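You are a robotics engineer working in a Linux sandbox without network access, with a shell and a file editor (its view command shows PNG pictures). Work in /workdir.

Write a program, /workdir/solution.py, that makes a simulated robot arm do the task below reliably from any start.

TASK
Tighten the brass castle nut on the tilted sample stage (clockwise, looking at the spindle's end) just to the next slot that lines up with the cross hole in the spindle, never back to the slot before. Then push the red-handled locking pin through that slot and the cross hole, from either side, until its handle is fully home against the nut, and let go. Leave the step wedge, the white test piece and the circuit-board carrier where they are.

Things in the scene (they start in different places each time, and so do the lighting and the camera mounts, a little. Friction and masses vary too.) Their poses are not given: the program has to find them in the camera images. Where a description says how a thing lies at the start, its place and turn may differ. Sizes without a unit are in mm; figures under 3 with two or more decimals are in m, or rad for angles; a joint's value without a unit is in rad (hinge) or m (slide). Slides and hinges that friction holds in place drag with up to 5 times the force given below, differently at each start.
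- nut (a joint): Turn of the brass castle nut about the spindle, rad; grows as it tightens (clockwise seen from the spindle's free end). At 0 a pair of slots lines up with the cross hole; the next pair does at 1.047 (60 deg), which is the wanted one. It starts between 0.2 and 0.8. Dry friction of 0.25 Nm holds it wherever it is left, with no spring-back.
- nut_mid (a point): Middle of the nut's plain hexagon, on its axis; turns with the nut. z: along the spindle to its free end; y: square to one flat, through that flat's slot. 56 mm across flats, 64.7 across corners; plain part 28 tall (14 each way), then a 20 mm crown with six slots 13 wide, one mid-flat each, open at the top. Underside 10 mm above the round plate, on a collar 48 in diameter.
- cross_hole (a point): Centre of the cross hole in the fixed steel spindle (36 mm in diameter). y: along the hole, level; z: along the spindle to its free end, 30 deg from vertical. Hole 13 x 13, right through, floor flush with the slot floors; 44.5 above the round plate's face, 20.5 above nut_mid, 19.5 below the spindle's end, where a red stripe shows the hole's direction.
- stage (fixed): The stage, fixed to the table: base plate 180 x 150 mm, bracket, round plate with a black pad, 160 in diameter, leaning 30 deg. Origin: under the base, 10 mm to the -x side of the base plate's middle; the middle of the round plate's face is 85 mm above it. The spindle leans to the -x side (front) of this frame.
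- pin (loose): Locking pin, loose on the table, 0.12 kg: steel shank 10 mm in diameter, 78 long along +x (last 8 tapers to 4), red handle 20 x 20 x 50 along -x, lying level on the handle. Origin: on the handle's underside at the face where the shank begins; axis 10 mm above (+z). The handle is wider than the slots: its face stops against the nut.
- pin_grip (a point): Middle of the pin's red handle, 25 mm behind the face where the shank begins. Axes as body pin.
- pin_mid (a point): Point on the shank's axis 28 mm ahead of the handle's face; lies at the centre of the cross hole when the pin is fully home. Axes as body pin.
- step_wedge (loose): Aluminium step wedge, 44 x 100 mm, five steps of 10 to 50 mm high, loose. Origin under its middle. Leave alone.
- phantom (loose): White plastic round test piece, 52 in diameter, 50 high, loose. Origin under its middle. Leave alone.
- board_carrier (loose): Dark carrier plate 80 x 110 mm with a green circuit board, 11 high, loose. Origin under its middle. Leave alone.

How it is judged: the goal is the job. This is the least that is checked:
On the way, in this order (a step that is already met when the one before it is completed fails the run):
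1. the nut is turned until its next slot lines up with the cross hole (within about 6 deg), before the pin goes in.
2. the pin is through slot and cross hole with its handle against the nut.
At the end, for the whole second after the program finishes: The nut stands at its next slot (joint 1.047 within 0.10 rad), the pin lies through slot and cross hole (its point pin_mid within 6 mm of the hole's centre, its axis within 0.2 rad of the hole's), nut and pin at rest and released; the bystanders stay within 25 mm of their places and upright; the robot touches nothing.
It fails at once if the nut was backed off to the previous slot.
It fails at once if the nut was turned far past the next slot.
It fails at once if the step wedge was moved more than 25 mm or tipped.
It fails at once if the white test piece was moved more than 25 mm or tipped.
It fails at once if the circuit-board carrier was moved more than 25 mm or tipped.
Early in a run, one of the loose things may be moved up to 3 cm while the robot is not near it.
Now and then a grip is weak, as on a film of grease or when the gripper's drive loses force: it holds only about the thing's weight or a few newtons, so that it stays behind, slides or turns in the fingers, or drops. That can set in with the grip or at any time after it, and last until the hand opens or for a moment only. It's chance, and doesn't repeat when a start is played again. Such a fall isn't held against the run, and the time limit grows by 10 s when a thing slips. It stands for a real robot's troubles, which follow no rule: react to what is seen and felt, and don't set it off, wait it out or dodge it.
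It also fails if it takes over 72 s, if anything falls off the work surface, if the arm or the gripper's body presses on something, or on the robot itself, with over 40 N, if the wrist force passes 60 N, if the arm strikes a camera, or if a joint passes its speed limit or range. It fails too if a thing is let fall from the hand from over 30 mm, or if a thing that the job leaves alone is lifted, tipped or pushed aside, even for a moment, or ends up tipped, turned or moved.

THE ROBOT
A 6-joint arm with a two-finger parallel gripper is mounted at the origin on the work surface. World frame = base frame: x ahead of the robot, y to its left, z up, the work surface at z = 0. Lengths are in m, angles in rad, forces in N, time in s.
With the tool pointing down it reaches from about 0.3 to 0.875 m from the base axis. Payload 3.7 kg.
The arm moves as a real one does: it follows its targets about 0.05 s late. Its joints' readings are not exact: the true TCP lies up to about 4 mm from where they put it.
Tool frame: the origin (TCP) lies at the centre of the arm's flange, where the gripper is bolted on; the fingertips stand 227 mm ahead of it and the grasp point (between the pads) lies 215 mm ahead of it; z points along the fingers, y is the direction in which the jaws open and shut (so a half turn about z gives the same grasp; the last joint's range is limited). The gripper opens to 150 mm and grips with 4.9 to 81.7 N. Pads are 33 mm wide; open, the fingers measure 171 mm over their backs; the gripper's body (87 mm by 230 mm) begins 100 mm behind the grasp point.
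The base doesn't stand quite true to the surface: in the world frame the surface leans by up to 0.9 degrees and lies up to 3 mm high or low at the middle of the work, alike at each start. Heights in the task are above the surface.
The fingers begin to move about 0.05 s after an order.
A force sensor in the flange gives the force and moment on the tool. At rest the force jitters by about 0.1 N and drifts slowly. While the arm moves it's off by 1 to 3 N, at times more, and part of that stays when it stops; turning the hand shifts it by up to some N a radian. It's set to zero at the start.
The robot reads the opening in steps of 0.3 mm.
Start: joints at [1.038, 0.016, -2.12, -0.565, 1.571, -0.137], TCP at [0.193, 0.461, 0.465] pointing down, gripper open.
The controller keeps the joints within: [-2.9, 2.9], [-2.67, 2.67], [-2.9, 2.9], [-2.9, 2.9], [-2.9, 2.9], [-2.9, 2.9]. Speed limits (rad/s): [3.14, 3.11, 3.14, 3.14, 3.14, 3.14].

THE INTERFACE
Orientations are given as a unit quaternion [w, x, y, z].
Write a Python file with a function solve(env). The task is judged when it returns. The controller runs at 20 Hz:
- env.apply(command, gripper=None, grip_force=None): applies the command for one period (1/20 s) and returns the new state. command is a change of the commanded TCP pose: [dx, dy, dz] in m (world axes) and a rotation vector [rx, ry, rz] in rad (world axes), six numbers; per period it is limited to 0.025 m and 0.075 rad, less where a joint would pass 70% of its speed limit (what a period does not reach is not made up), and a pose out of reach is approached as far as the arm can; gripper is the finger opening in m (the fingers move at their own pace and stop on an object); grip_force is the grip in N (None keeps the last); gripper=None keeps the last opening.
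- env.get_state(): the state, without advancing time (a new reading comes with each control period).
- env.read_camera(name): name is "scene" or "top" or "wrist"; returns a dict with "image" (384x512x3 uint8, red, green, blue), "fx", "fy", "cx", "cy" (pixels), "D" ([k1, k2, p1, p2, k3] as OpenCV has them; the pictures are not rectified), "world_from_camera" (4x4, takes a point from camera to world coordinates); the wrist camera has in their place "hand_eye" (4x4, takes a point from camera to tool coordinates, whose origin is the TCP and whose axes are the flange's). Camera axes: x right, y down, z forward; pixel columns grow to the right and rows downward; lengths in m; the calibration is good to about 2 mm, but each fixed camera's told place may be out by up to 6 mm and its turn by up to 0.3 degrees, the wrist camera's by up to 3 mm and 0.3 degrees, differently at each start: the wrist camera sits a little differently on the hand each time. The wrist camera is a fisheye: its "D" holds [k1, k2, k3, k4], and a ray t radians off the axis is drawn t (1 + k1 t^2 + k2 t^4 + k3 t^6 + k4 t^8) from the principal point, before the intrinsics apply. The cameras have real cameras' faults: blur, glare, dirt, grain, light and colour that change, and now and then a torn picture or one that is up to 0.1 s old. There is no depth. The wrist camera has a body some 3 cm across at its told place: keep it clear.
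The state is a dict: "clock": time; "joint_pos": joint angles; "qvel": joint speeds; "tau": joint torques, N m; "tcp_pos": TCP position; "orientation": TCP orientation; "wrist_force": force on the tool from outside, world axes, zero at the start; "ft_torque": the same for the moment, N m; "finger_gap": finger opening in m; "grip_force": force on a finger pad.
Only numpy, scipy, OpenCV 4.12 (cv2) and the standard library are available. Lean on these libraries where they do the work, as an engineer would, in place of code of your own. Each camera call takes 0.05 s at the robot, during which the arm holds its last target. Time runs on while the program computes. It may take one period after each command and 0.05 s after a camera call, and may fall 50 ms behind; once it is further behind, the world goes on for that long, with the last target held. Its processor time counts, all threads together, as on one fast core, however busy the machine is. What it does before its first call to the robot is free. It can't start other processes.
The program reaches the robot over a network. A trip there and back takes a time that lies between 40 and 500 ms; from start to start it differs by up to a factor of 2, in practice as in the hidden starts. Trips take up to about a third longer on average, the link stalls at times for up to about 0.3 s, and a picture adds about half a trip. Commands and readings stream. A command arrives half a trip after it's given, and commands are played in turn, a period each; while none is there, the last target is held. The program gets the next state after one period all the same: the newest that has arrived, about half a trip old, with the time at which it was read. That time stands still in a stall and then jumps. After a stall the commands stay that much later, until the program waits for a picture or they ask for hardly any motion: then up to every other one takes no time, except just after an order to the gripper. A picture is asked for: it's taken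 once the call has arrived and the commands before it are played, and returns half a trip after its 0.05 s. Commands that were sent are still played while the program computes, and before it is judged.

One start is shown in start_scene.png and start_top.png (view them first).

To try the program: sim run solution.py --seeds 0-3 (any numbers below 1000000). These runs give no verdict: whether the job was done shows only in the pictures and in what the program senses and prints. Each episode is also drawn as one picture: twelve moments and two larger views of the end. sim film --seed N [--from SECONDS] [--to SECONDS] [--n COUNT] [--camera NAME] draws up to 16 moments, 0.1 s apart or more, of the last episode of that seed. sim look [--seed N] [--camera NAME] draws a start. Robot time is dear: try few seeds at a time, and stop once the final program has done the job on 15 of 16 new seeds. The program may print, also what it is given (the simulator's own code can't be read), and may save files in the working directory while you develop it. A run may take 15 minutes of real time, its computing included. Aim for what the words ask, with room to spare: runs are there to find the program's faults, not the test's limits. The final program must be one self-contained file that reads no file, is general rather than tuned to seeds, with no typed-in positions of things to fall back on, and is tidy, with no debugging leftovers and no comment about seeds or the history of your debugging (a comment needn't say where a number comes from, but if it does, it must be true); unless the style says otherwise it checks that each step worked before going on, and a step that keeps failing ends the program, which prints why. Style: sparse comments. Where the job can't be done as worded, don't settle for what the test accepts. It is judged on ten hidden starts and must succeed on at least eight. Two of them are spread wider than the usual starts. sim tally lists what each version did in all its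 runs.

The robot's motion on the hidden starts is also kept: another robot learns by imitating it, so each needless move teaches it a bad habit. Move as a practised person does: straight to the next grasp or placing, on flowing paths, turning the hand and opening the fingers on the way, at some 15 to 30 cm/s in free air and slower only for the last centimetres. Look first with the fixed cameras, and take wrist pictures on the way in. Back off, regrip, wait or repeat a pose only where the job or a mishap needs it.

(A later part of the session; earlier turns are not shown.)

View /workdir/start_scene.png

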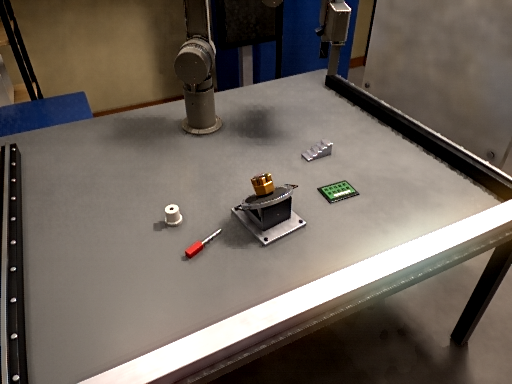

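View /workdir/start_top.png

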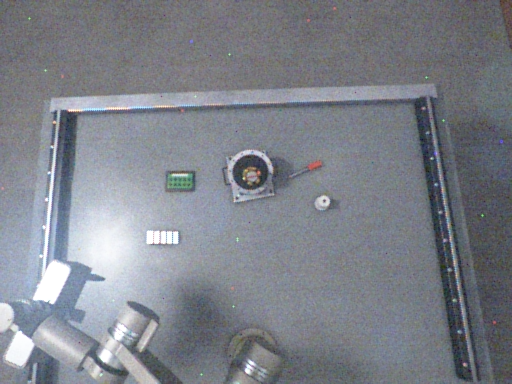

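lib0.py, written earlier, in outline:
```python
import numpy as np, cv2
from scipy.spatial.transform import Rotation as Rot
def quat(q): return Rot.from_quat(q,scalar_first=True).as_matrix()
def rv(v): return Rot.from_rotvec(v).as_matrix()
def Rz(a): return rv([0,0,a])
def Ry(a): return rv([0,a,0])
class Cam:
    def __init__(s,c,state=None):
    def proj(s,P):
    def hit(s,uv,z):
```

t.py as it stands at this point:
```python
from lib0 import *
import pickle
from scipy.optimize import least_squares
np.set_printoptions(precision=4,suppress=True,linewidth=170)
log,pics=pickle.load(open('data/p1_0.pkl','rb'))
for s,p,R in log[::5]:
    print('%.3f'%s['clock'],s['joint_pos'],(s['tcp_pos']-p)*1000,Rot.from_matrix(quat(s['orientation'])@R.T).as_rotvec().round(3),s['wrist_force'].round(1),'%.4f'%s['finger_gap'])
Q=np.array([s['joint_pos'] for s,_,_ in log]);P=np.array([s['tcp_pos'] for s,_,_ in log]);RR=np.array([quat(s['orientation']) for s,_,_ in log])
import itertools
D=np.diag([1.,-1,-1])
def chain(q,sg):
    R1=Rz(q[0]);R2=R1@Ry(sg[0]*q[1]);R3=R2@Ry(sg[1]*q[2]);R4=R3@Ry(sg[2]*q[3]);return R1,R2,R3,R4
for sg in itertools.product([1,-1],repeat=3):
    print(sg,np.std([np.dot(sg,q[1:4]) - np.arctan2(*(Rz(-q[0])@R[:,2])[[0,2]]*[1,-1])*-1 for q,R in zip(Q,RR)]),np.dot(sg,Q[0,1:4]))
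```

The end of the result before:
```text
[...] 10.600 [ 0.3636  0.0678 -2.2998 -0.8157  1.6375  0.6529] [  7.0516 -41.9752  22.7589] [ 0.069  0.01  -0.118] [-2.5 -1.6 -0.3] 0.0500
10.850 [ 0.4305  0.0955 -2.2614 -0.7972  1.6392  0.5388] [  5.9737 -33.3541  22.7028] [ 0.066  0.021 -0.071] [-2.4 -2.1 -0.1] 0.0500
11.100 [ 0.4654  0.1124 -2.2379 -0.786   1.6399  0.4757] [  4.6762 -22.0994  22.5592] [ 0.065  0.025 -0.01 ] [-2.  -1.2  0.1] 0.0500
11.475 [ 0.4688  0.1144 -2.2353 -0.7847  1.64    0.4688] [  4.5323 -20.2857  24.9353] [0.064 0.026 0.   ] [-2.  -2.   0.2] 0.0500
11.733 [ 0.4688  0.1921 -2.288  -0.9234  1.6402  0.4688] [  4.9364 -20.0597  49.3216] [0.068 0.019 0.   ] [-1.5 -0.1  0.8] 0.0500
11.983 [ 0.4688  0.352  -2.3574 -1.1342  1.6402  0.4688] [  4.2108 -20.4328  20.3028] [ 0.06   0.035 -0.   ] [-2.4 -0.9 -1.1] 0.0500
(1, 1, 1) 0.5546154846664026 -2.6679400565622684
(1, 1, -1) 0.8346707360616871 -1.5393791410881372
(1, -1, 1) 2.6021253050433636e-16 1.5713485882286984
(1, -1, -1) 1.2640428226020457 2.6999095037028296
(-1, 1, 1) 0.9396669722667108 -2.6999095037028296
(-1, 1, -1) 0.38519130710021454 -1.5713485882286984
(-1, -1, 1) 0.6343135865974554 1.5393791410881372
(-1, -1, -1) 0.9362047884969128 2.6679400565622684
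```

```bash
cd /workdir; cat > t.py <<'E'
from lib0 import *
import pickle,itertools
np.set_printoptions(precision=5,suppress=True,linewidth=170)
log,pics=pickle.load(open('data/p1_0.pkl','rb'))
Q=np.array([s['joint_pos'] for s,_,_ in log]);P=np.array([s['tcp_pos'] for s,_,_ in log]);RR=np.array([quat(s['orientation']) for s,_,_ in log])
def chain(q,a,b):
    R1=Rz(q[0]);R2=R1@Ry(q[1]);R3=R2@Ry(-q[2]);R4=R3@Ry(q[3]);R5=R4@Rz(a*(q[4]-np.pi/2));R6=R5@rv([b*q[5],0,0]);return R1,R2,R3,R4,R5,R6
for a,b in itertools.product([1,-1],repeat=2):
    M=np.array([chain(q,a,b)[5].T@R for q,R in zip(Q,RR)]); e=M.std(0).max(); print(a,b,e)
    if e<1e-3: ab=a,b; print(M.mean(0))
A=[]
for q in Q:
    R1,R2,R3,R4,R5,R6=chain(q,*ab)
    A.append(np.c_[[0,0,1],R1[:,0],R1[:,1],R2[:,0],R2[:,2],R3[:,0],R3[:,2],R4[:,0],R4[:,2],R5[:,0],R5[:,1]])
A=np.vstack(A);x=np.linalg.lstsq(A,P.ravel(),rcond=None)[0];print(x,np.abs(A@x-P.ravel()).max())
E
python3 t.py
```

```text
1 1 2.7733362266239673e-16
[[-0. -0.  1.]
 [ 0. -1. -0.]
 [ 1.  0.  0.]]
1 -1 0.7081686371593908
-1 1 0.20682185513451054
-1 -1 0.6769757421320294
[ 0.27463 -0.       0.06821 -0.       0.41561  0.       0.32682 -0.       0.2126   0.04986 -0.     ] 7.216449660063518e-16
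```

```bash
cd /workdir; cat > t.py <<'E'
from lib0 import *
import pickle
log,pics=pickle.load(open('data/p1_0.pkl','rb'))
W=[c['image'] for n,c,s in pics if n=='wrist']
z=lambda i,f:cv2.resize(i,None,fx=f,fy=f,interpolation=cv2.INTER_CUBIC)
cv2.imwrite('pics/a.png',np.hstack([z(W[1][140:270,205:335],7),z(W[4][65:195,200:330],7)])[...,::-1])
ims=[pickle.load(open(f'data/p0_{k}.pkl','rb'))['wrist'][0]['image'] for k in range(12)]
ims=[z(np.hstack([i[190:270,135:215],i[190:270,322:402]]),4) for i in ims]
cv2.imwrite('pics/b.png',np.vstack([np.hstack(ims[i:i+3]) for i in range(0,12,3)])[...,::-1])
E
python3 t.py
```

View /workdir/pics/a.png

View /workdir/pics/b.png

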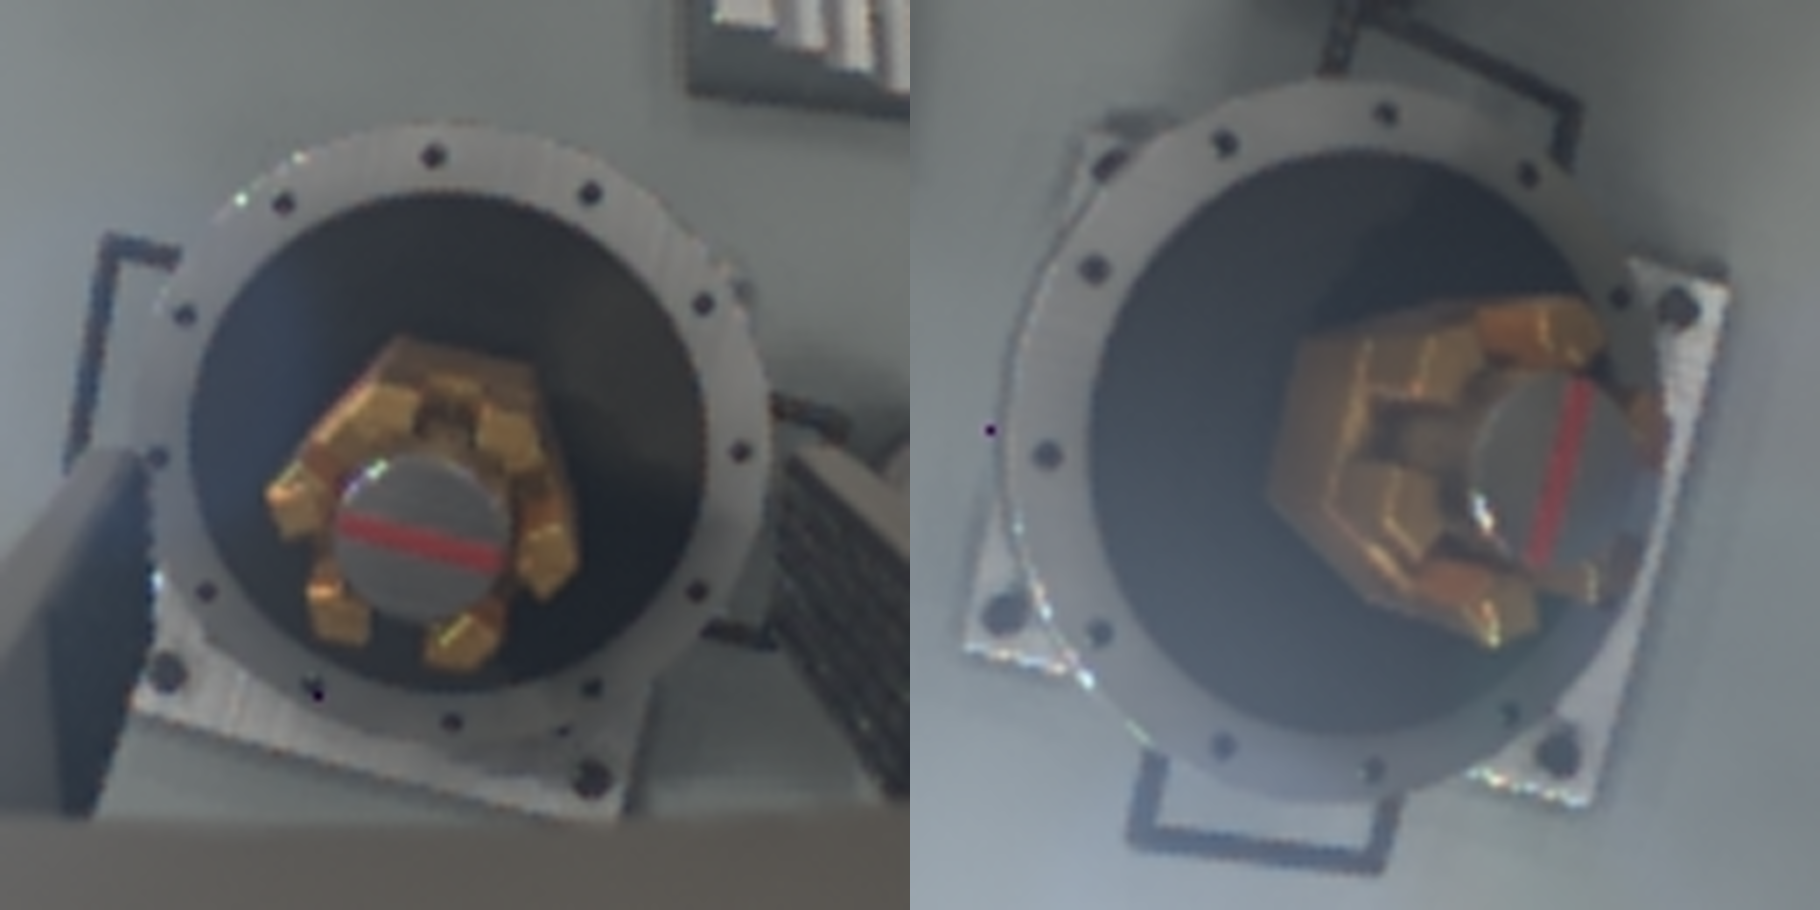

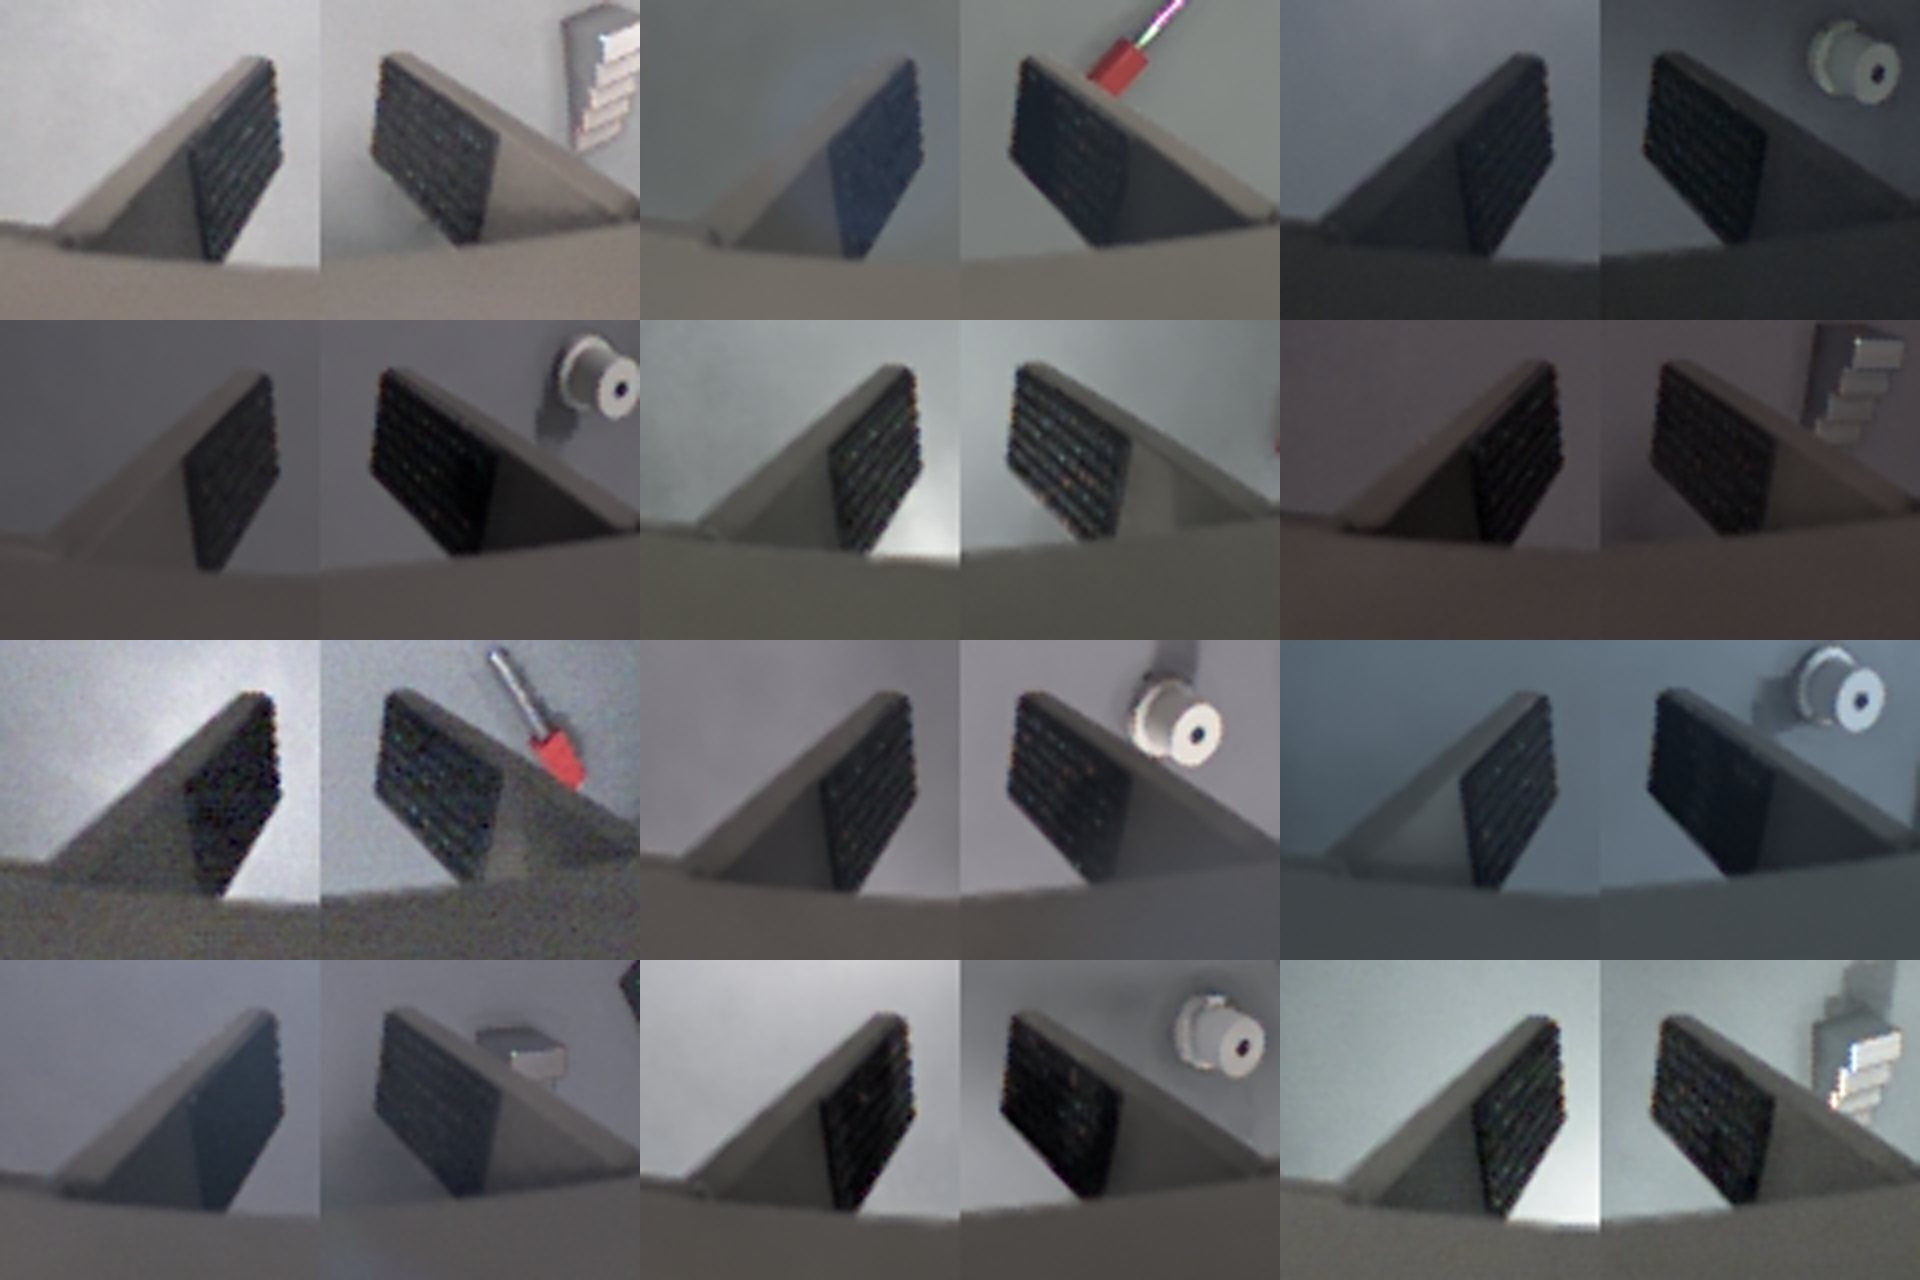

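```bash
cd /workdir; cat > t.py <<'E'
from lib0 import *
import pickle
from scipy.optimize import least_squares
np.set_printoptions(precision=4,suppress=True,linewidth=170)
log,pics=pickle.load(open('data/p1_0.pkl','rb'))
C=[Cam(c,s) for n,c,s in pics if n=='wrist']
a=np.array([(433,156),(589,193),(702,303),(739,451),(697,591),(592,686),(452,721),(312,686),(206,592),(157,457),(184,315),(284,203)])
a=(a+.5)/7-.5+[205,140]
b=np.array([(1047,455),(1094,269),(1225,143),(1386,113),(1528,174),(1619,298),(1510,713),(1372,770),(1222,746),(1100,632)])
b=(b-[910,0]+.5)/7-.5+[200,65]; bi=[0,1,2,3,4,5,8,9,10,11]
ba=(np.array([(166,672),(592,778)])+.5)/7-.5+[205,140]
bb=(np.array([(1680,306),(1558,751),(1006,612)])-[910,0]+.5)/7-.5+[200,65]
sa=(np.array([(340,521),(503,558)])+.5)/7-.5+[205,140]
sb=(np.array([(1536,567),(1582,379)])-[910,0]+.5)/7-.5+[200,65]
ra=(np.array([(440,191),(705,440),(190,430),(450,691)])+.5)/7-.5+[205,140]
def f(x):
    R=Rz(x[3]);S=R@Ry(-np.pi/6);o=x[:3]
    t=x[5]-np.arange(12)*np.pi/6
    B=o+np.c_[np.cos(t),np.sin(t),0*t]*x[4]@S.T
    L=lambda p:o+np.array(p)@R.T
    st=o+np.array([[0,x[10],.064],[0,-x[10],.064]])@S.T
    return np.r_[(C[1].proj(B)-a).ravel(),(C[4].proj(B[bi])-b).ravel(),(C[1].proj(L([[x[6],x[8],x[9]],[x[6],-x[8],x[9]]]))-ba).ravel(),
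      (C[4].proj(L([[x[6],-x[8],x[9]],[x[6],x[8],x[9]],[x[7],x[8],x[9]]]))-bb).ravel(),(C[1].proj(st)-sa).ravel(),(C[4].proj(st)-sb).ravel()]
r=least_squares(f,[.46,-.09,.085,-.2,.07,.26,-.07,.08,.06,-.075,.018]);print(r.x,r.fun.round(1))
x=r.x;S=Rz(x[3])@Ry(-np.pi/6)
ims=[]
for c in C[:5]:
    g=np.arange(-110,110,.4)/1000;X,Y=np.meshgrid(-g,-g,indexing='ij')
    for h in (0,.058):
        u=c.proj(x[:3]+np.stack([X,Y,0*X+h],-1)@S.T).astype(np.float32)
        im=cv2.remap(c.img,u[...,0],u[...,1],cv2.INTER_CUBIC)
        if h==0:
            for rr in (62,80): cv2.circle(im,(275,275),int(rr/.4),(0,255,0),1)
        ims.append(im)
cv2.imwrite('pics/a.png',np.vstack([np.hstack(ims[0:6:2]),np.hstack(ims[1:6:2])])[...,::-1])
E
python3 t.py
```

View /workdir/pics/a.png

```text
[ 0.4615 -0.0972  0.0799 -0.2471  0.0746  0.2659 -0.0666  0.0899  0.0637 -0.0648  0.0177] [-0.7 -0.2 -0.6 -0.2 -0.5 -0.1 -0.3 -0.1 -0.4  0.  -0.6  0.5 -0.7  0.4 -0.8  0.4 -1.   0.2 -1.   0.1 -1.1 -0.1 -1.  -0.2  0.5 -0.9  0.4 -0.6  0.  -0.3 -0.1 -0.2 -0.2
 -0.3 -0.1 -0.5  0.2 -0.7  0.5 -0.9  0.5 -1.   0.3 -0.8 -1.1 -0.5 -1.  -0.2 -0.3  0.2  0.3  0.2 -0.   0.1 -0.8 -0.3 -0.3  0.3 -0.9 -2.3 -0.7 -1.6]
```

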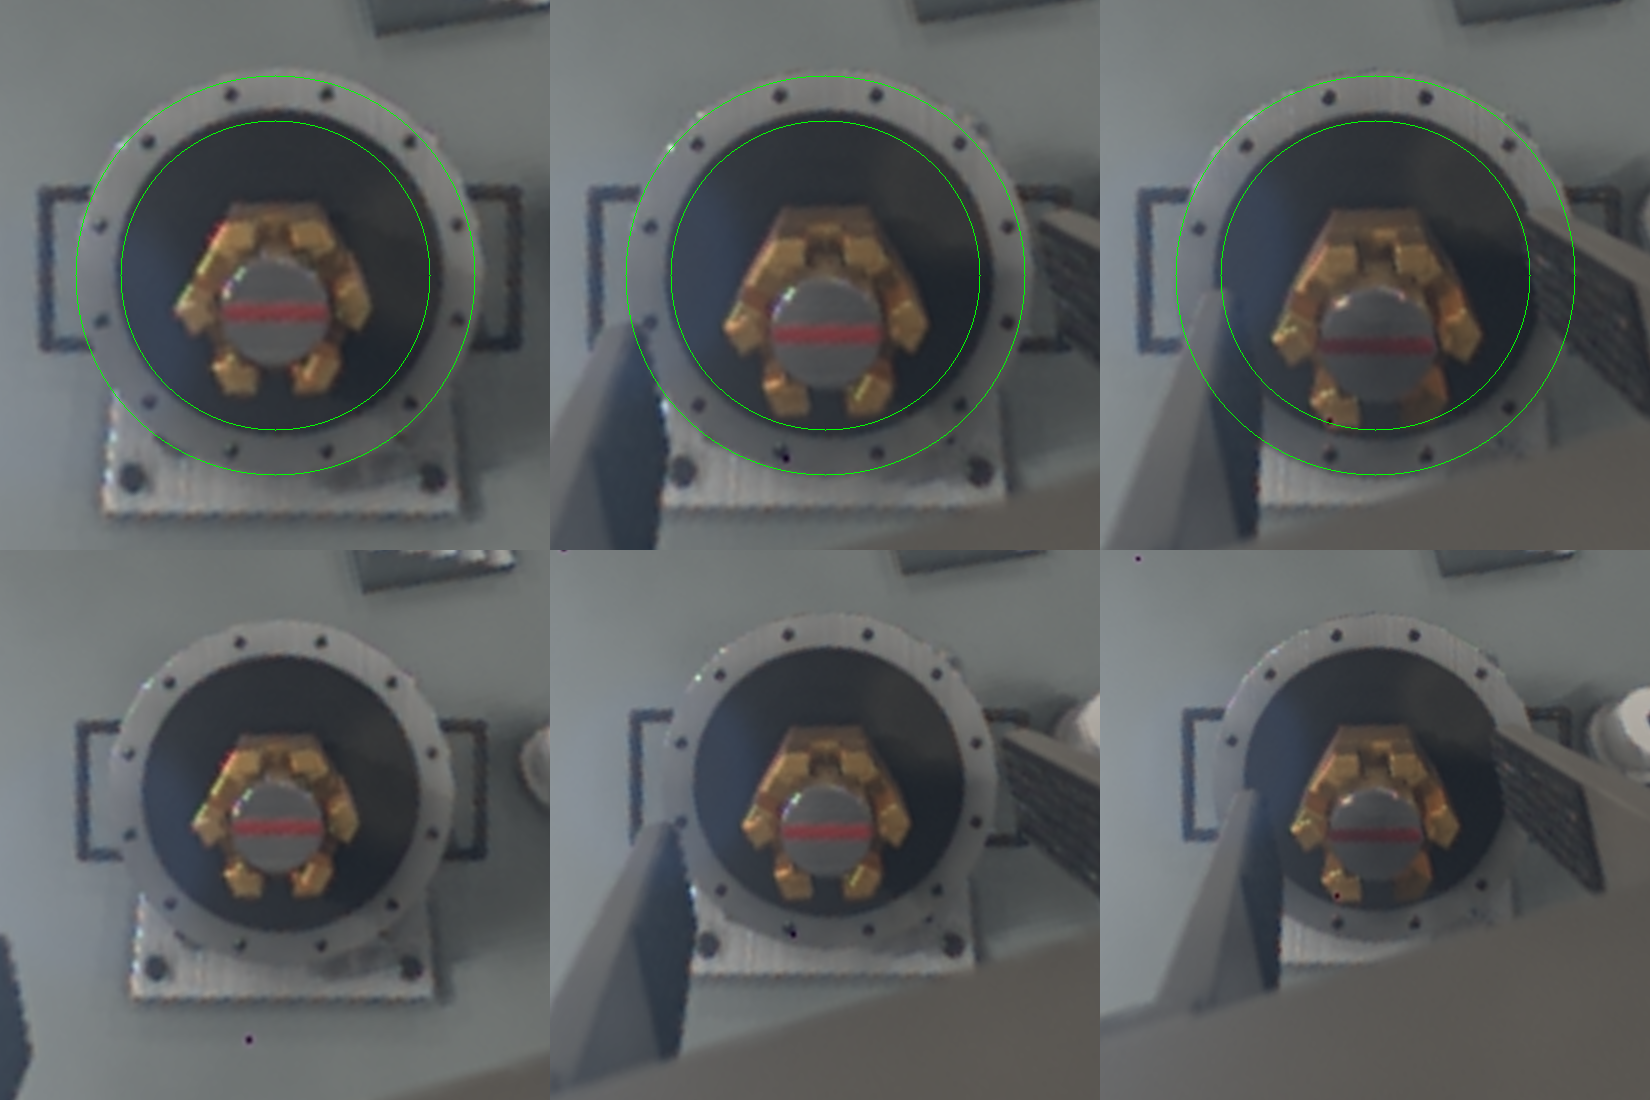

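```bash
cd /workdir; cat > part_vision.py <<'E'
"""Tighten the castle nut to its next slot, then lock it with the pin."""
import cv2
import numpy as np
from scipy.optimize import least_squares
from scipy.signal import fftconvolve
from scipy.spatial.transform import Rotation

cv2.setNumThreads(1)

DT = 0.05
X, Y, Z = np.eye(3)
DOWN = np.diag([1.0, -1.0, -1.0])

# Hand, along the tool's z from the flange.
GRASP, TIPS = 0.215, 0.227
PAD_HALF = 0.0165

# Stage frame: origin mid-plate, z along the spindle, y along the cross hole.
LEAN, PLATE_HEIGHT = np.pi / 6, 0.085
NUT_MID, HOLE, SPINDLE_END = 0.024, 0.0445, 0.064
FLAT, SLOT = 0.028, np.pi / 3
PAD_RADIUS, BOLT_RADIUS = 0.064, 0.073

# Pin frame: origin on the axis at the handle's face, x along the shank.
SHANK, HANDLE, HANDLE_HALF = 0.078, 0.050, 0.010


class Failure(Exception):
    pass


# ---------------------------------------------------------------- geometry

def turn(rotvec):
    return Rotation.from_rotvec(rotvec).as_matrix()


def rotvec(R):
    return Rotation.from_matrix(R).as_rotvec()


def frame(R=np.eye(3), p=(0, 0, 0)):
    T = np.eye(4)
    T[:3, :3], T[:3, 3] = R, p
    return T


def carry(T, points):
    return np.asarray(points) @ T[:3, :3].T + T[:3, 3]


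def nudged(T, d):
    """T shifted by d[:3] and turned about its origin by d[3:], in world axes."""
    return frame(turn(d[3:]) @ T[:3, :3], T[:3, 3] + d[:3])


def wrap(angle, period=2 * np.pi):
    return (angle + period / 2) % period - period / 2


def heading(v):
    return np.arctan2(v[1], v[0])


def grid(*axes):
    return np.stack(np.meshgrid(*axes, indexing="ij"), -1)


def box(xs, ys, zs):
    return grid(xs, ys, zs).reshape(-1, 3)


def ring(radius, count, z=0.0, phase=0.0):
    a = phase + np.arange(count) * 2 * np.pi / count
    return np.c_[radius * np.cos(a), radius * np.sin(a), np.full(count, z)]


def peak(rows):
    """Sub-sample place and height of the maximum of each row."""
    i = rows[:, 1:-1].argmax(1) + 1
    a, b, c = (rows[np.arange(len(rows)), i + k] for k in (-1, 0, 1))
    inside = (b >= a) & (b >= c)
    return i + np.clip(0.5 * (c - a) / np.maximum(2 * b - a - c, 1e-6), -1, 1), b * inside


# ---------------------------------------------------------------- pictures

def blur(image, sigma):
    return cv2.GaussianBlur(image, (0, 0), sigma)


class View:
    """A rectified picture with its camera's pose."""
    fisheye_maps = None

    def __init__(self, shot, pose):
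        K = np.array([[shot["fx"], 0, shot["cx"]], [0, shot["fy"], shot["cy"]], [0, 0, 1]])
        D = np.asarray(shot["D"], float)
        if "hand_eye" in shot:
            self.K = np.array([[250.0, 0, 260], [0, 250, 250], [0, 0, 1]])
            if View.fisheye_maps is None:
                View.fisheye_maps = cv2.fisheye.initUndistortRectifyMap(
                    K, D, np.eye(3), self.K, (560, 380), cv2.CV_32FC1)
            image = cv2.remap(shot["image"], *View.fisheye_maps, cv2.INTER_CUBIC)
        else:
            self.K, image = K, cv2.undistort(shot["image"], K, D)
        self.pose = pose
        self.rgb = blur(image.astype(np.float32), 0.7)
        r, g, b = cv2.split(self.rgb)
        self.grey = (r + 2 * g + b) / 4
        self.red = r - g - np.maximum(g - b, 0)
        self.brass = np.minimum(r, g) - b - np.maximum(g - r, 0)
        self.clear = np.ones(r.shape, np.float32)

    def project(self, points):
        q = (np.asarray(points) - self.pose[:3, 3]) @ (self.pose[:3, :3] @ self.K.T)
        return q[..., :2] / np.maximum(q[..., 2:], 1e-3)

    def hide(self, points):
        hull = cv2.convexHull(np.clip(self.project(points), -4000, 4000).astype(np.int32))
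        cv2.fillConvexPoly(self.clear, hull, 0)

    @staticmethod
    def pick(field, pixels):
        """Values of a field at a two-dimensional array of pixels."""
        return cv2.remap(field, pixels.astype(np.float32), None, cv2.INTER_LINEAR)

    def sample(self, field, points):
        return self.pick(field, self.project(points))

    def seek(self, field, T, points, along, reach, edge=True):
        """Look across the image of each point's direction for an edge or a ridge.

        An edge is higher on the left of its direction. Returns one row for each
        find: the point, the pixel found, the search direction and the strength."""
        at = self.project(carry(T, points))
        t = self.project(carry(T, points + 1e-3 * np.asarray(along))) - at
        across = np.c_[t[:, 1], -t[:, 0]] / np.linalg.norm(t, axis=1)[:, None]
        steps = np.arange(-reach - 1, reach + 1.1, 1.0)
        line = at[:, None] + steps[:, None] * across[:, None]
        values = self.pick(field, line)
        place, strength = peak(np.gradient(values, axis=1) if edge else values)
        found = at + (place + steps[0])[:, None] * across
        strength *= self.pick(self.clear, line).min(1) > 0.99
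        keep = strength > max(0.25 * np.percentile(strength, 75), 1.0)
        return np.c_[points, found, across, strength][keep]

    def outline(self, field, T, corners, reach):
        """Edge finds along the silhouette of a convex body."""
        pixels = self.project(carry(T, corners)).astype(np.float32)
        order = cv2.convexHull(pixels, clockwise=True, returnPoints=False).ravel()
        points, along = [], []
        for i, j in zip(order, np.roll(order, -1)):
            length = np.linalg.norm(pixels[j] - pixels[i])
            for s in np.arange(2.5, length - 2.4, 2.0) / length:
                points.append(corners[i] + s * (corners[j] - corners[i]))
                along.append(corners[j] - corners[i])
        return self.seek(field, T, np.array(points), np.array(along), reach)

    def misfit(self, T, finds):
        return ((self.project(carry(T, finds[:, :3])) - finds[:, 3:5]) * finds[:, 5:7]).sum(1)


def fit(view, place, spread, measure, reaches, start=None):
    """Fit the pose place(x) to the finds of measure(T, reach), x being 0 +- spread.

    Returns x and the number of finds that agree with it."""
    spread = np.asarray(spread)
    x = np.zeros(len(spread)) if start is None else start / spread
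    for reach in reaches:
        finds = measure(place(x * spread), reach)
        if len(finds) < 8:
            return x * spread, 0
        weights = np.ones(len(finds))
        for scale in (reach / 2, reach / 4):
            x = least_squares(
                lambda v: np.r_[weights * view.misfit(place(v * spread), finds) / 0.5, v],
                x, method="lm", xtol=1e-3, ftol=1e-3).x
            error = view.misfit(place(x * spread), finds)
            weights = 1 / np.hypot(1, error / scale) ** 2
    return x * spread, int((abs(error) < 0.8).sum())


def calibrate_wrist(shot, gap):
    """The wrist camera's pose on the hand, corrected by where it sees the open pads."""
    view = View(shot, shot["hand_eye"])
    points, along = [], []
    for side in (-1, 1):
        y = side * gap / 2
        points += [(x, y, TIPS) for x in np.linspace(-0.012, 0.012, 12)]
        points += [(-PAD_HALF, y, z) for z in np.linspace(0.197, 0.222, 10)]
        along += [-side * X] * 12 + [-side * Z] * 10
    shift, agree = fit(
        view, lambda d: frame(p=d), [0.003] * 3,
        lambda T, reach: view.seek(view.grey, T, np.array(points), along, reach), (6, 3, 2))
    if agree < 28 or abs(shift).max() > 0.006:
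        return None
    return frame(p=-shift) @ shot["hand_eye"]


def locate_nut(views):
    """Rough place of the nut: the brass spot the fixed cameras agree on."""
    plane = grid(np.arange(0.25, 0.88, 0.004), np.arange(-0.5, 0.5, 0.004), [0.112])[:, :, 0]
    score = 0
    for view in views:
        brass = view.sample(view.brass, plane)
        score = score + np.sqrt(np.maximum(blur(brass, 4) - blur(brass, 10), 0))
    best = np.unravel_index(score.argmax(), score.shape)
    return plane[best] if score[best] > 3 else None


def stage_frame(nut, yaw):
    R = turn(yaw * Z) @ turn(-LEAN * Y)
    return frame(R, np.r_[(nut - 0.031 * R[:, 2])[:2], PLATE_HEIGHT])


def search_stage(view, nut):
    """Best match of the pad's rim and the red stripe over place and yaw."""
    shifts = box(*[np.arange(-0.03, 0.031, 0.003)] * 2, [0])[:, None]
    stripe = box([0], np.linspace(-0.013, 0.013, 5), [SPINDLE_END])
    grey, red = np.log(blur(view.grey, 1) + 10), blur(view.red, 1.5)
    best = (-np.inf, None)
    for yaw in np.radians(np.arange(-72, 73, 6)):
        T = stage_frame(nut, yaw)

        def at(field, points):
            return view.sample(field, carry(T, points) + shifts)

        rim = at(grey, ring(PAD_RADIUS + 0.004, 24)) - at(grey, ring(PAD_RADIUS - 0.004, 24))
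        line = at(red, stripe) - np.maximum(at(red, stripe + 0.008 * X), at(red, stripe - 0.008 * X))
        score = np.tanh(rim / 0.25).mean(1) + 0.5 * np.tanh(line / 20).mean(1)
        if score.max() > best[0]:
            best = score.max(), frame(p=shifts[score.argmax(), 0]) @ T
    return best[1]


def fit_stage(view, guess, spread):
    """Stage pose from the pad's rim, the stripe and the bolt holes, or None."""
    rim = ring(PAD_RADIUS, 36)
    stripe = box([0], np.linspace(-0.013, 0.013, 8), [SPINDLE_END])
    bolts = ring(BOLT_RADIUS, 12, phase=np.pi / 12)
    spots = blur(view.grey, 3) - blur(view.grey, 1)
    ridge = blur(view.red, 1.2) - blur(view.red, 4)

    def coarse(T, reach):
        return np.vstack([view.seek(view.grey, T, rim, np.cross(rim, Z), reach),
                          view.seek(ridge, T, stripe, Y, reach, edge=False)])

    def holes(T, reach):
        return np.vstack([view.seek(spots, T, bolts, d, reach, edge=False) for d in (X, Y)])

    def fine(T, reach):
        return np.vstack([coarse(T, reach)[::2]] + 2 * [holes(T, reach)])

    def place(d):
        return nudged(guess, d)

    d, _ = fit(view, place, spread, coarse, (7, 3))
    d, _ = fit(view, place, spread, fine, (3, 2, 2), d)
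    finds = holes(place(d), 2)
    return place(d) if (abs(view.misfit(place(d), finds)) < 0.7).sum() >= 11 else None


def prism(base, z0, z1):
    """Sides and top of an upright prism over an anticlockwise polygon."""
    low, high = (np.c_[base, np.full(len(base), z)] for z in (z0, z1))
    return [np.array([low[i - 1], low[i], high[i], high[i - 1]]) for i in range(len(base))] + [high]


def nut_parts():
    corner, half = FLAT / np.cos(SLOT / 2), 0.0065
    side = np.array([[-half, 0.018, 0], [-half, FLAT, 0]])
    tooth = np.vstack([side, ring(corner, 6)[2], (side * [-1, 1, 1])[::-1] @ turn(SLOT * Z).T])
    teeth = [prism((tooth @ turn(k * SLOT * Z).T)[:, :2], 0.038, 0.058) for k in range(6)]
    spindle = prism(ring(0.018, 12)[:, :2], 0.038, SPINDLE_END)
    return [prism(ring(corner, 6)[:, :2], 0.010, 0.038)] + teeth + [spindle]


NUT_PARTS = nut_parts()


def nut_angle(view, stage):
    """The nut's turn, modulo one slot, at which its drawn faces best explain the colours."""
    zoom = 2
    bounds = view.project(carry(stage, np.vstack([ring(0.037, 12, z) for z in (0.008, 0.06)])))
    corner = bounds.min(0)
    w, h = ((bounds.max(0) - corner) * zoom).astype(int)
    pixels = grid(np.arange(h), np.arange(w))[..., ::-1] / zoom + corner
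    clear = view.pick(view.clear, pixels).ravel() > 0.99
    r, g, b = view.pick(view.rgb, pixels).reshape(-1, 3)[clear].T
    colours = [np.tanh((c - np.percentile(c, 20)) / (0.6 * np.ptp(np.percentile(c, (20, 90))) + 1))
               for c in (r - b, g - b)]

    def unexplained(angle):
        T = stage @ frame(turn(-angle * Z))
        eye = carry(np.linalg.inv(T), view.pose[:3, 3])
        labels, count = np.zeros((h, w), np.uint8), 0
        crown = sorted(NUT_PARTS[1:], key=lambda part: -part[-1].mean(0)[:2] @ eye[:2], reverse=True)
        for part in NUT_PARTS[:1] + crown:
            for face in part:
                polygon = (view.project(carry(T, face)) - corner) * zoom
                if cv2.contourArea(polygon.astype(np.float32), True) < 0:
                    count += 1
                    cv2.fillConvexPoly(labels, np.rint(polygon * 16).astype(np.int32), count, shift=4)
        labels = labels.ravel()[clear]
        sizes = np.maximum(np.bincount(labels), 1)
        explained = sum((np.bincount(labels, c - c.mean()) ** 2 / sizes).sum() for c in colours)
        return 1 - explained / sum(c.var() * len(c) for c in colours)

    angles = np.arange(12) * SLOT / 12
    costs = np.array([unexplained(a) for a in angles])
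    if costs.min() > 0.85 * costs.max():
        return None
    angles = angles[costs.argmin()] + np.linspace(-0.075, 0.075, 9)
    a, b, _ = np.polyfit(angles, [unexplained(a) for a in angles], 2)
    return float(np.clip(-b / (2 * a), angles[0], angles[-1])) if a > 0 else None


HANDLE_BOX = box([-HANDLE, 0], [-HANDLE_HALF, HANDLE_HALF], [-HANDLE_HALF, HANDLE_HALF])


def search_pin(view, centre, radius, height):
    """Rough pose of a lying pin, with how clearly its shank shows on that end, or None."""
    span = np.arange(-radius, radius, 0.003)
    plane = grid(centre[0] + span, centre[1] + span, [height + 0.015])[:, :, 0]
    red = view.sample(view.red * view.clear, plane)
    spot = blur(red, 2.5) - blur(red, 10)
    best = np.unravel_index(spot.argmax(), spot.shape)
    if spot[best] < 12:
        return None
    level = blur(red, 1)
    _, labels = cv2.connectedComponents((level > level[best] - 0.7 * spot[best]).astype(np.uint8))
    patch = plane[labels == labels[best]]
    if not 40 < len(patch) < 400:
        return None
    middle = np.r_[patch.mean(0)[:2], height + HANDLE_HALF]
    axis = heading(np.linalg.svd(patch - patch.mean(0), full_matrices=False)[2][0])
    strip = grid(np.linspace(0.035, 0.093, 16), np.linspace(-0.012, 0.012, 13), [0])[:, :, 0]

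    def shank(yaw):
        points = carry(frame(turn(yaw * Z), middle), strip)
        grey = view.sample(view.grey, points)
        flanks = np.linspace(grey[:, 0], grey[:, -1], 13).T
        contrast = np.sqrt(((grey - flanks)[:, 3:-3] ** 2).mean(1))
        return np.percentile(contrast * view.sample(view.clear, points).min(1), 30)

    ends = [max((shank(yaw), yaw) for yaw in end + np.linspace(-0.2, 0.2, 9)) for end in (axis, axis + np.pi)]
    (weak, _), (strong, yaw) = sorted(ends)
    R = turn(yaw * Z)
    return frame(R, middle + R[:, 0] * HANDLE / 2), (strong - weak) / (strong + weak + 2)


def fit_handle(view, guess, spread):
    """Pin pose from the red handle's outline, or None; spread is in the pin's axes."""
    def place(d):
        return guess @ frame(turn(d[3:]), d[:3])

    d, agree = fit(view, place, spread, lambda T, reach: view.outline(-view.red, T, HANDLE_BOX, reach), (7, 3, 2))
    return place(d) if agree >= 14 else None
E
cat > t.py <<'E'
from part_vision import *
import pickle,time
np.set_printoptions(precision=4,suppress=True,linewidth=170)
S=[]
for k in range(12):
    d=pickle.load(open(f'data/p0_{k}.pkl','rb'))
    t=time.time()
    he=calibrate_wrist(d['wrist'][0],.15);t1=time.time()
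    V=[View(d[n][0],d[n][0]['world_from_camera']) for n in('top','scene')]
    nut=locate_nut(V);t2=time.time()
    ps=[search_pin(v,(.55,0),.5,0) for v in V];t3=time.time()
    s=None if he is None else (he-d['wrist'][0]['hand_eye'])[:3,3]*1000
    if s is not None:S.append(s)
    print(k,s,nut,[p and (p[0][:2,3],round(heading(p[0][:,0]),2),round(float(p[1]),2)) for p in ps],np.diff([t,t1,t2,t3]).round(3))
print(np.mean(S,0),np.std(S,0))
log,pics=pickle.load(open('data/p1_0.pkl','rb'))
W=[(c,s) for n,c,s in pics if n=='wrist']
he=calibrate_wrist(pickle.load(open(f'data/p0_1.pkl','rb'))['wrist'][0],.15)
if he is None: he=W[0][0]['hand_eye']
for i,(c,s) in enumerate(W):
    v=View(c,frame(Rotation.from_quat(s['orientation'],scalar_first=True).as_matrix(),s['tcp_pos'])@he)
    t=time.time()
    if i<5:
        g=search_stage(v,np.array([.44,-.088,.113]));t1=time.time()
        T=fit_stage(v,g,[.01,.01,.006,.01,.01,.1]);t2=time.time()
        a=T is not None and nut_angle(v,T)
        print(g[:3,3],heading(g[:,0]),T is not None and (T[:3,3],rotvec(T[:3,:3]@turn(LEAN*Y))),a,np.diff([t,t1,t2,time.time()]).round(3))
    else:
        p=search_pin(v,(.4,.3),.1,0);T=fit_handle(v,p[0],[.005,.005,.004,.01,.01,.1]);print(p[1],p[0][:3,3],T is not None and (T[:3,3],heading(T[:,0])))
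E
OPENBLAS_NUM_THREADS=1 python3 t.py
```

```text
0 None [ 0.526 -0.02   0.112] [(array([ 0.5415, -0.2271]), np.float64(-2.81), 0.8), (array([ 0.5219, -0.228 ]), np.float64(-2.64), 0.67)] [0.031 0.018 0.028]
1 None [ 0.454 -0.088  0.112] [(array([0.4272, 0.3148]), np.float64(0.28), 0.84), (array([0.4219, 0.3171]), np.float64(0.32), 0.88)] [0.013 0.015 0.015]
2 None [0.574 0.056 0.112] [(array([ 0.4496, -0.1758]), np.float64(0.21), 0.78), (array([ 0.4514, -0.1792]), np.float64(0.45), 0.92)] [0.012 0.011 0.015]
3 None [ 0.586 -0.08   0.112] [(array([ 0.3933, -0.2884]), np.float64(0.71), 0.7), (array([ 0.3918, -0.2891]), np.float64(0.48), 0.94)] [0.008 0.01  0.017]
4 None [0.598 0.032 0.112] [(array([0.5654, 0.2225]), np.float64(1.07), 0.45), (array([0.5655, 0.2254]), np.float64(0.89), 0.29)] [0.012 0.01  0.016]
5 None [ 0.638 -0.072  0.112] [(array([ 0.5076, -0.1865]), np.float64(-0.12), 0.88), (array([ 0.5008, -0.1883]), np.float64(-0.12), 0.82)] [0.007 0.01  0.02 ]
6 None [0.546 0.076 0.112] [(array([0.4439, 0.2654]), np.float64(1.98), 0.9), (array([0.4516, 0.2649]), np.float64(1.88), 0.18)] [0.012 0.011 0.016]
7 None [ 0.586 -0.008  0.112] [(array([ 0.4551, -0.2491]), np.float64(2.61), 0.83), (array([ 0.4648, -0.248 ]), np.float64(2.65), 0.77)] [0.012 0.011 0.017]
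8 None [0.61  0.124 0.112] [(array([ 0.5219, -0.2494]), np.float64(-0.57), 0.93), (array([ 0.5103, -0.2429]), np.float64(-0.65), 0.87)] [0.012 0.009 0.016]
9 None [ 0.49  -0.052  0.112] [(array([ 0.6214, -0.2475]), np.float64(-0.23), 0.75), (array([ 0.6066, -0.2397]), np.float64(-0.07), 0.76)] [0.007 0.01  0.015]
10 None [ 0.642 -0.112  0.112] [(array([ 0.4056, -0.2652]), np.float64(2.17), 0.74), (array([ 0.4019, -0.2629]), np.float64(2.39), 0.91)] [0.012 0.011 0.018]
11 None [ 0.518 -0.048  0.112] [(array([ 0.6595, -0.1941]), np.float64(0.82), 0.65), (array([ 0.6634, -0.2032]), np.float64(0.55), 0.96)] [0.012 0.01  0.016]
nan nan
[ 0.4607 -0.0988  0.085 ] -0.3141592653589793 (array([ 0.4598, -0.0984,  0.0867]), array([ 0.0006,  0.0006, -0.2434])) 0.5441626786390015 [0.025 0.017 0.022]
[ 0.4607 -0.0988  0.085 ] -0.3141592653589793 (array([ 0.4597, -0.0982,  0.0869]), array([-0.0043,  0.0001, -0.2457])) 0.5352900173187705 [0.026 0.017 0.023]
[ 0.4607 -0.0958  0.085 ] -0.3141592653589793 (array([ 0.4593, -0.0976,  0.0865]), array([-0.0023,  0.0006, -0.2457])) 0.5221972061844471 [0.024 0.017 0.024]
[ 0.4612 -0.0942  0.085 ] -0.20943951023931953 (array([ 0.4603, -0.0943,  0.0872]), array([ 0.0028,  0.0025, -0.2407])) 0.47949122359957136 [0.025 0.017 0.025]
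[ 0.4612 -0.0942  0.085 ] -0.20943951023931953 (array([ 0.4615, -0.095 ,  0.0907]), array([-0.0008,  0.002 , -0.2466])) 0.49838830696941167 [0.025 0.016 0.026]
0.8856831 [0.4332 0.3269 0.01  ] False
0.7767435 [0.4331 0.327  0.01  ] False
numpy/_core/fromnumeric.py:3860: RuntimeWarning: Mean of empty slice.
  return _methods._mean(a, axis=axis, dtype=dtype,
numpy/_core/_methods.py:144: RuntimeWarning: invalid value encountered in scalar divide
  ret = ret.dtype.type(ret / rcount)
numpy/_core/_methods.py:222: RuntimeWarning: Degrees of freedom <= 0 for slice
  ret = _var(a, axis=axis, dtype=dtype, out=out, ddof=ddof,
numpy/_core/_methods.py:180: RuntimeWarning: invalid value encountered in divide
  arrmean = um.true_divide(arrmean, div, out=arrmean,
numpy/_core/_methods.py:214: RuntimeWarning: invalid value encountered in scalar divide
  ret = ret.dtype.type(ret / rcount)
```

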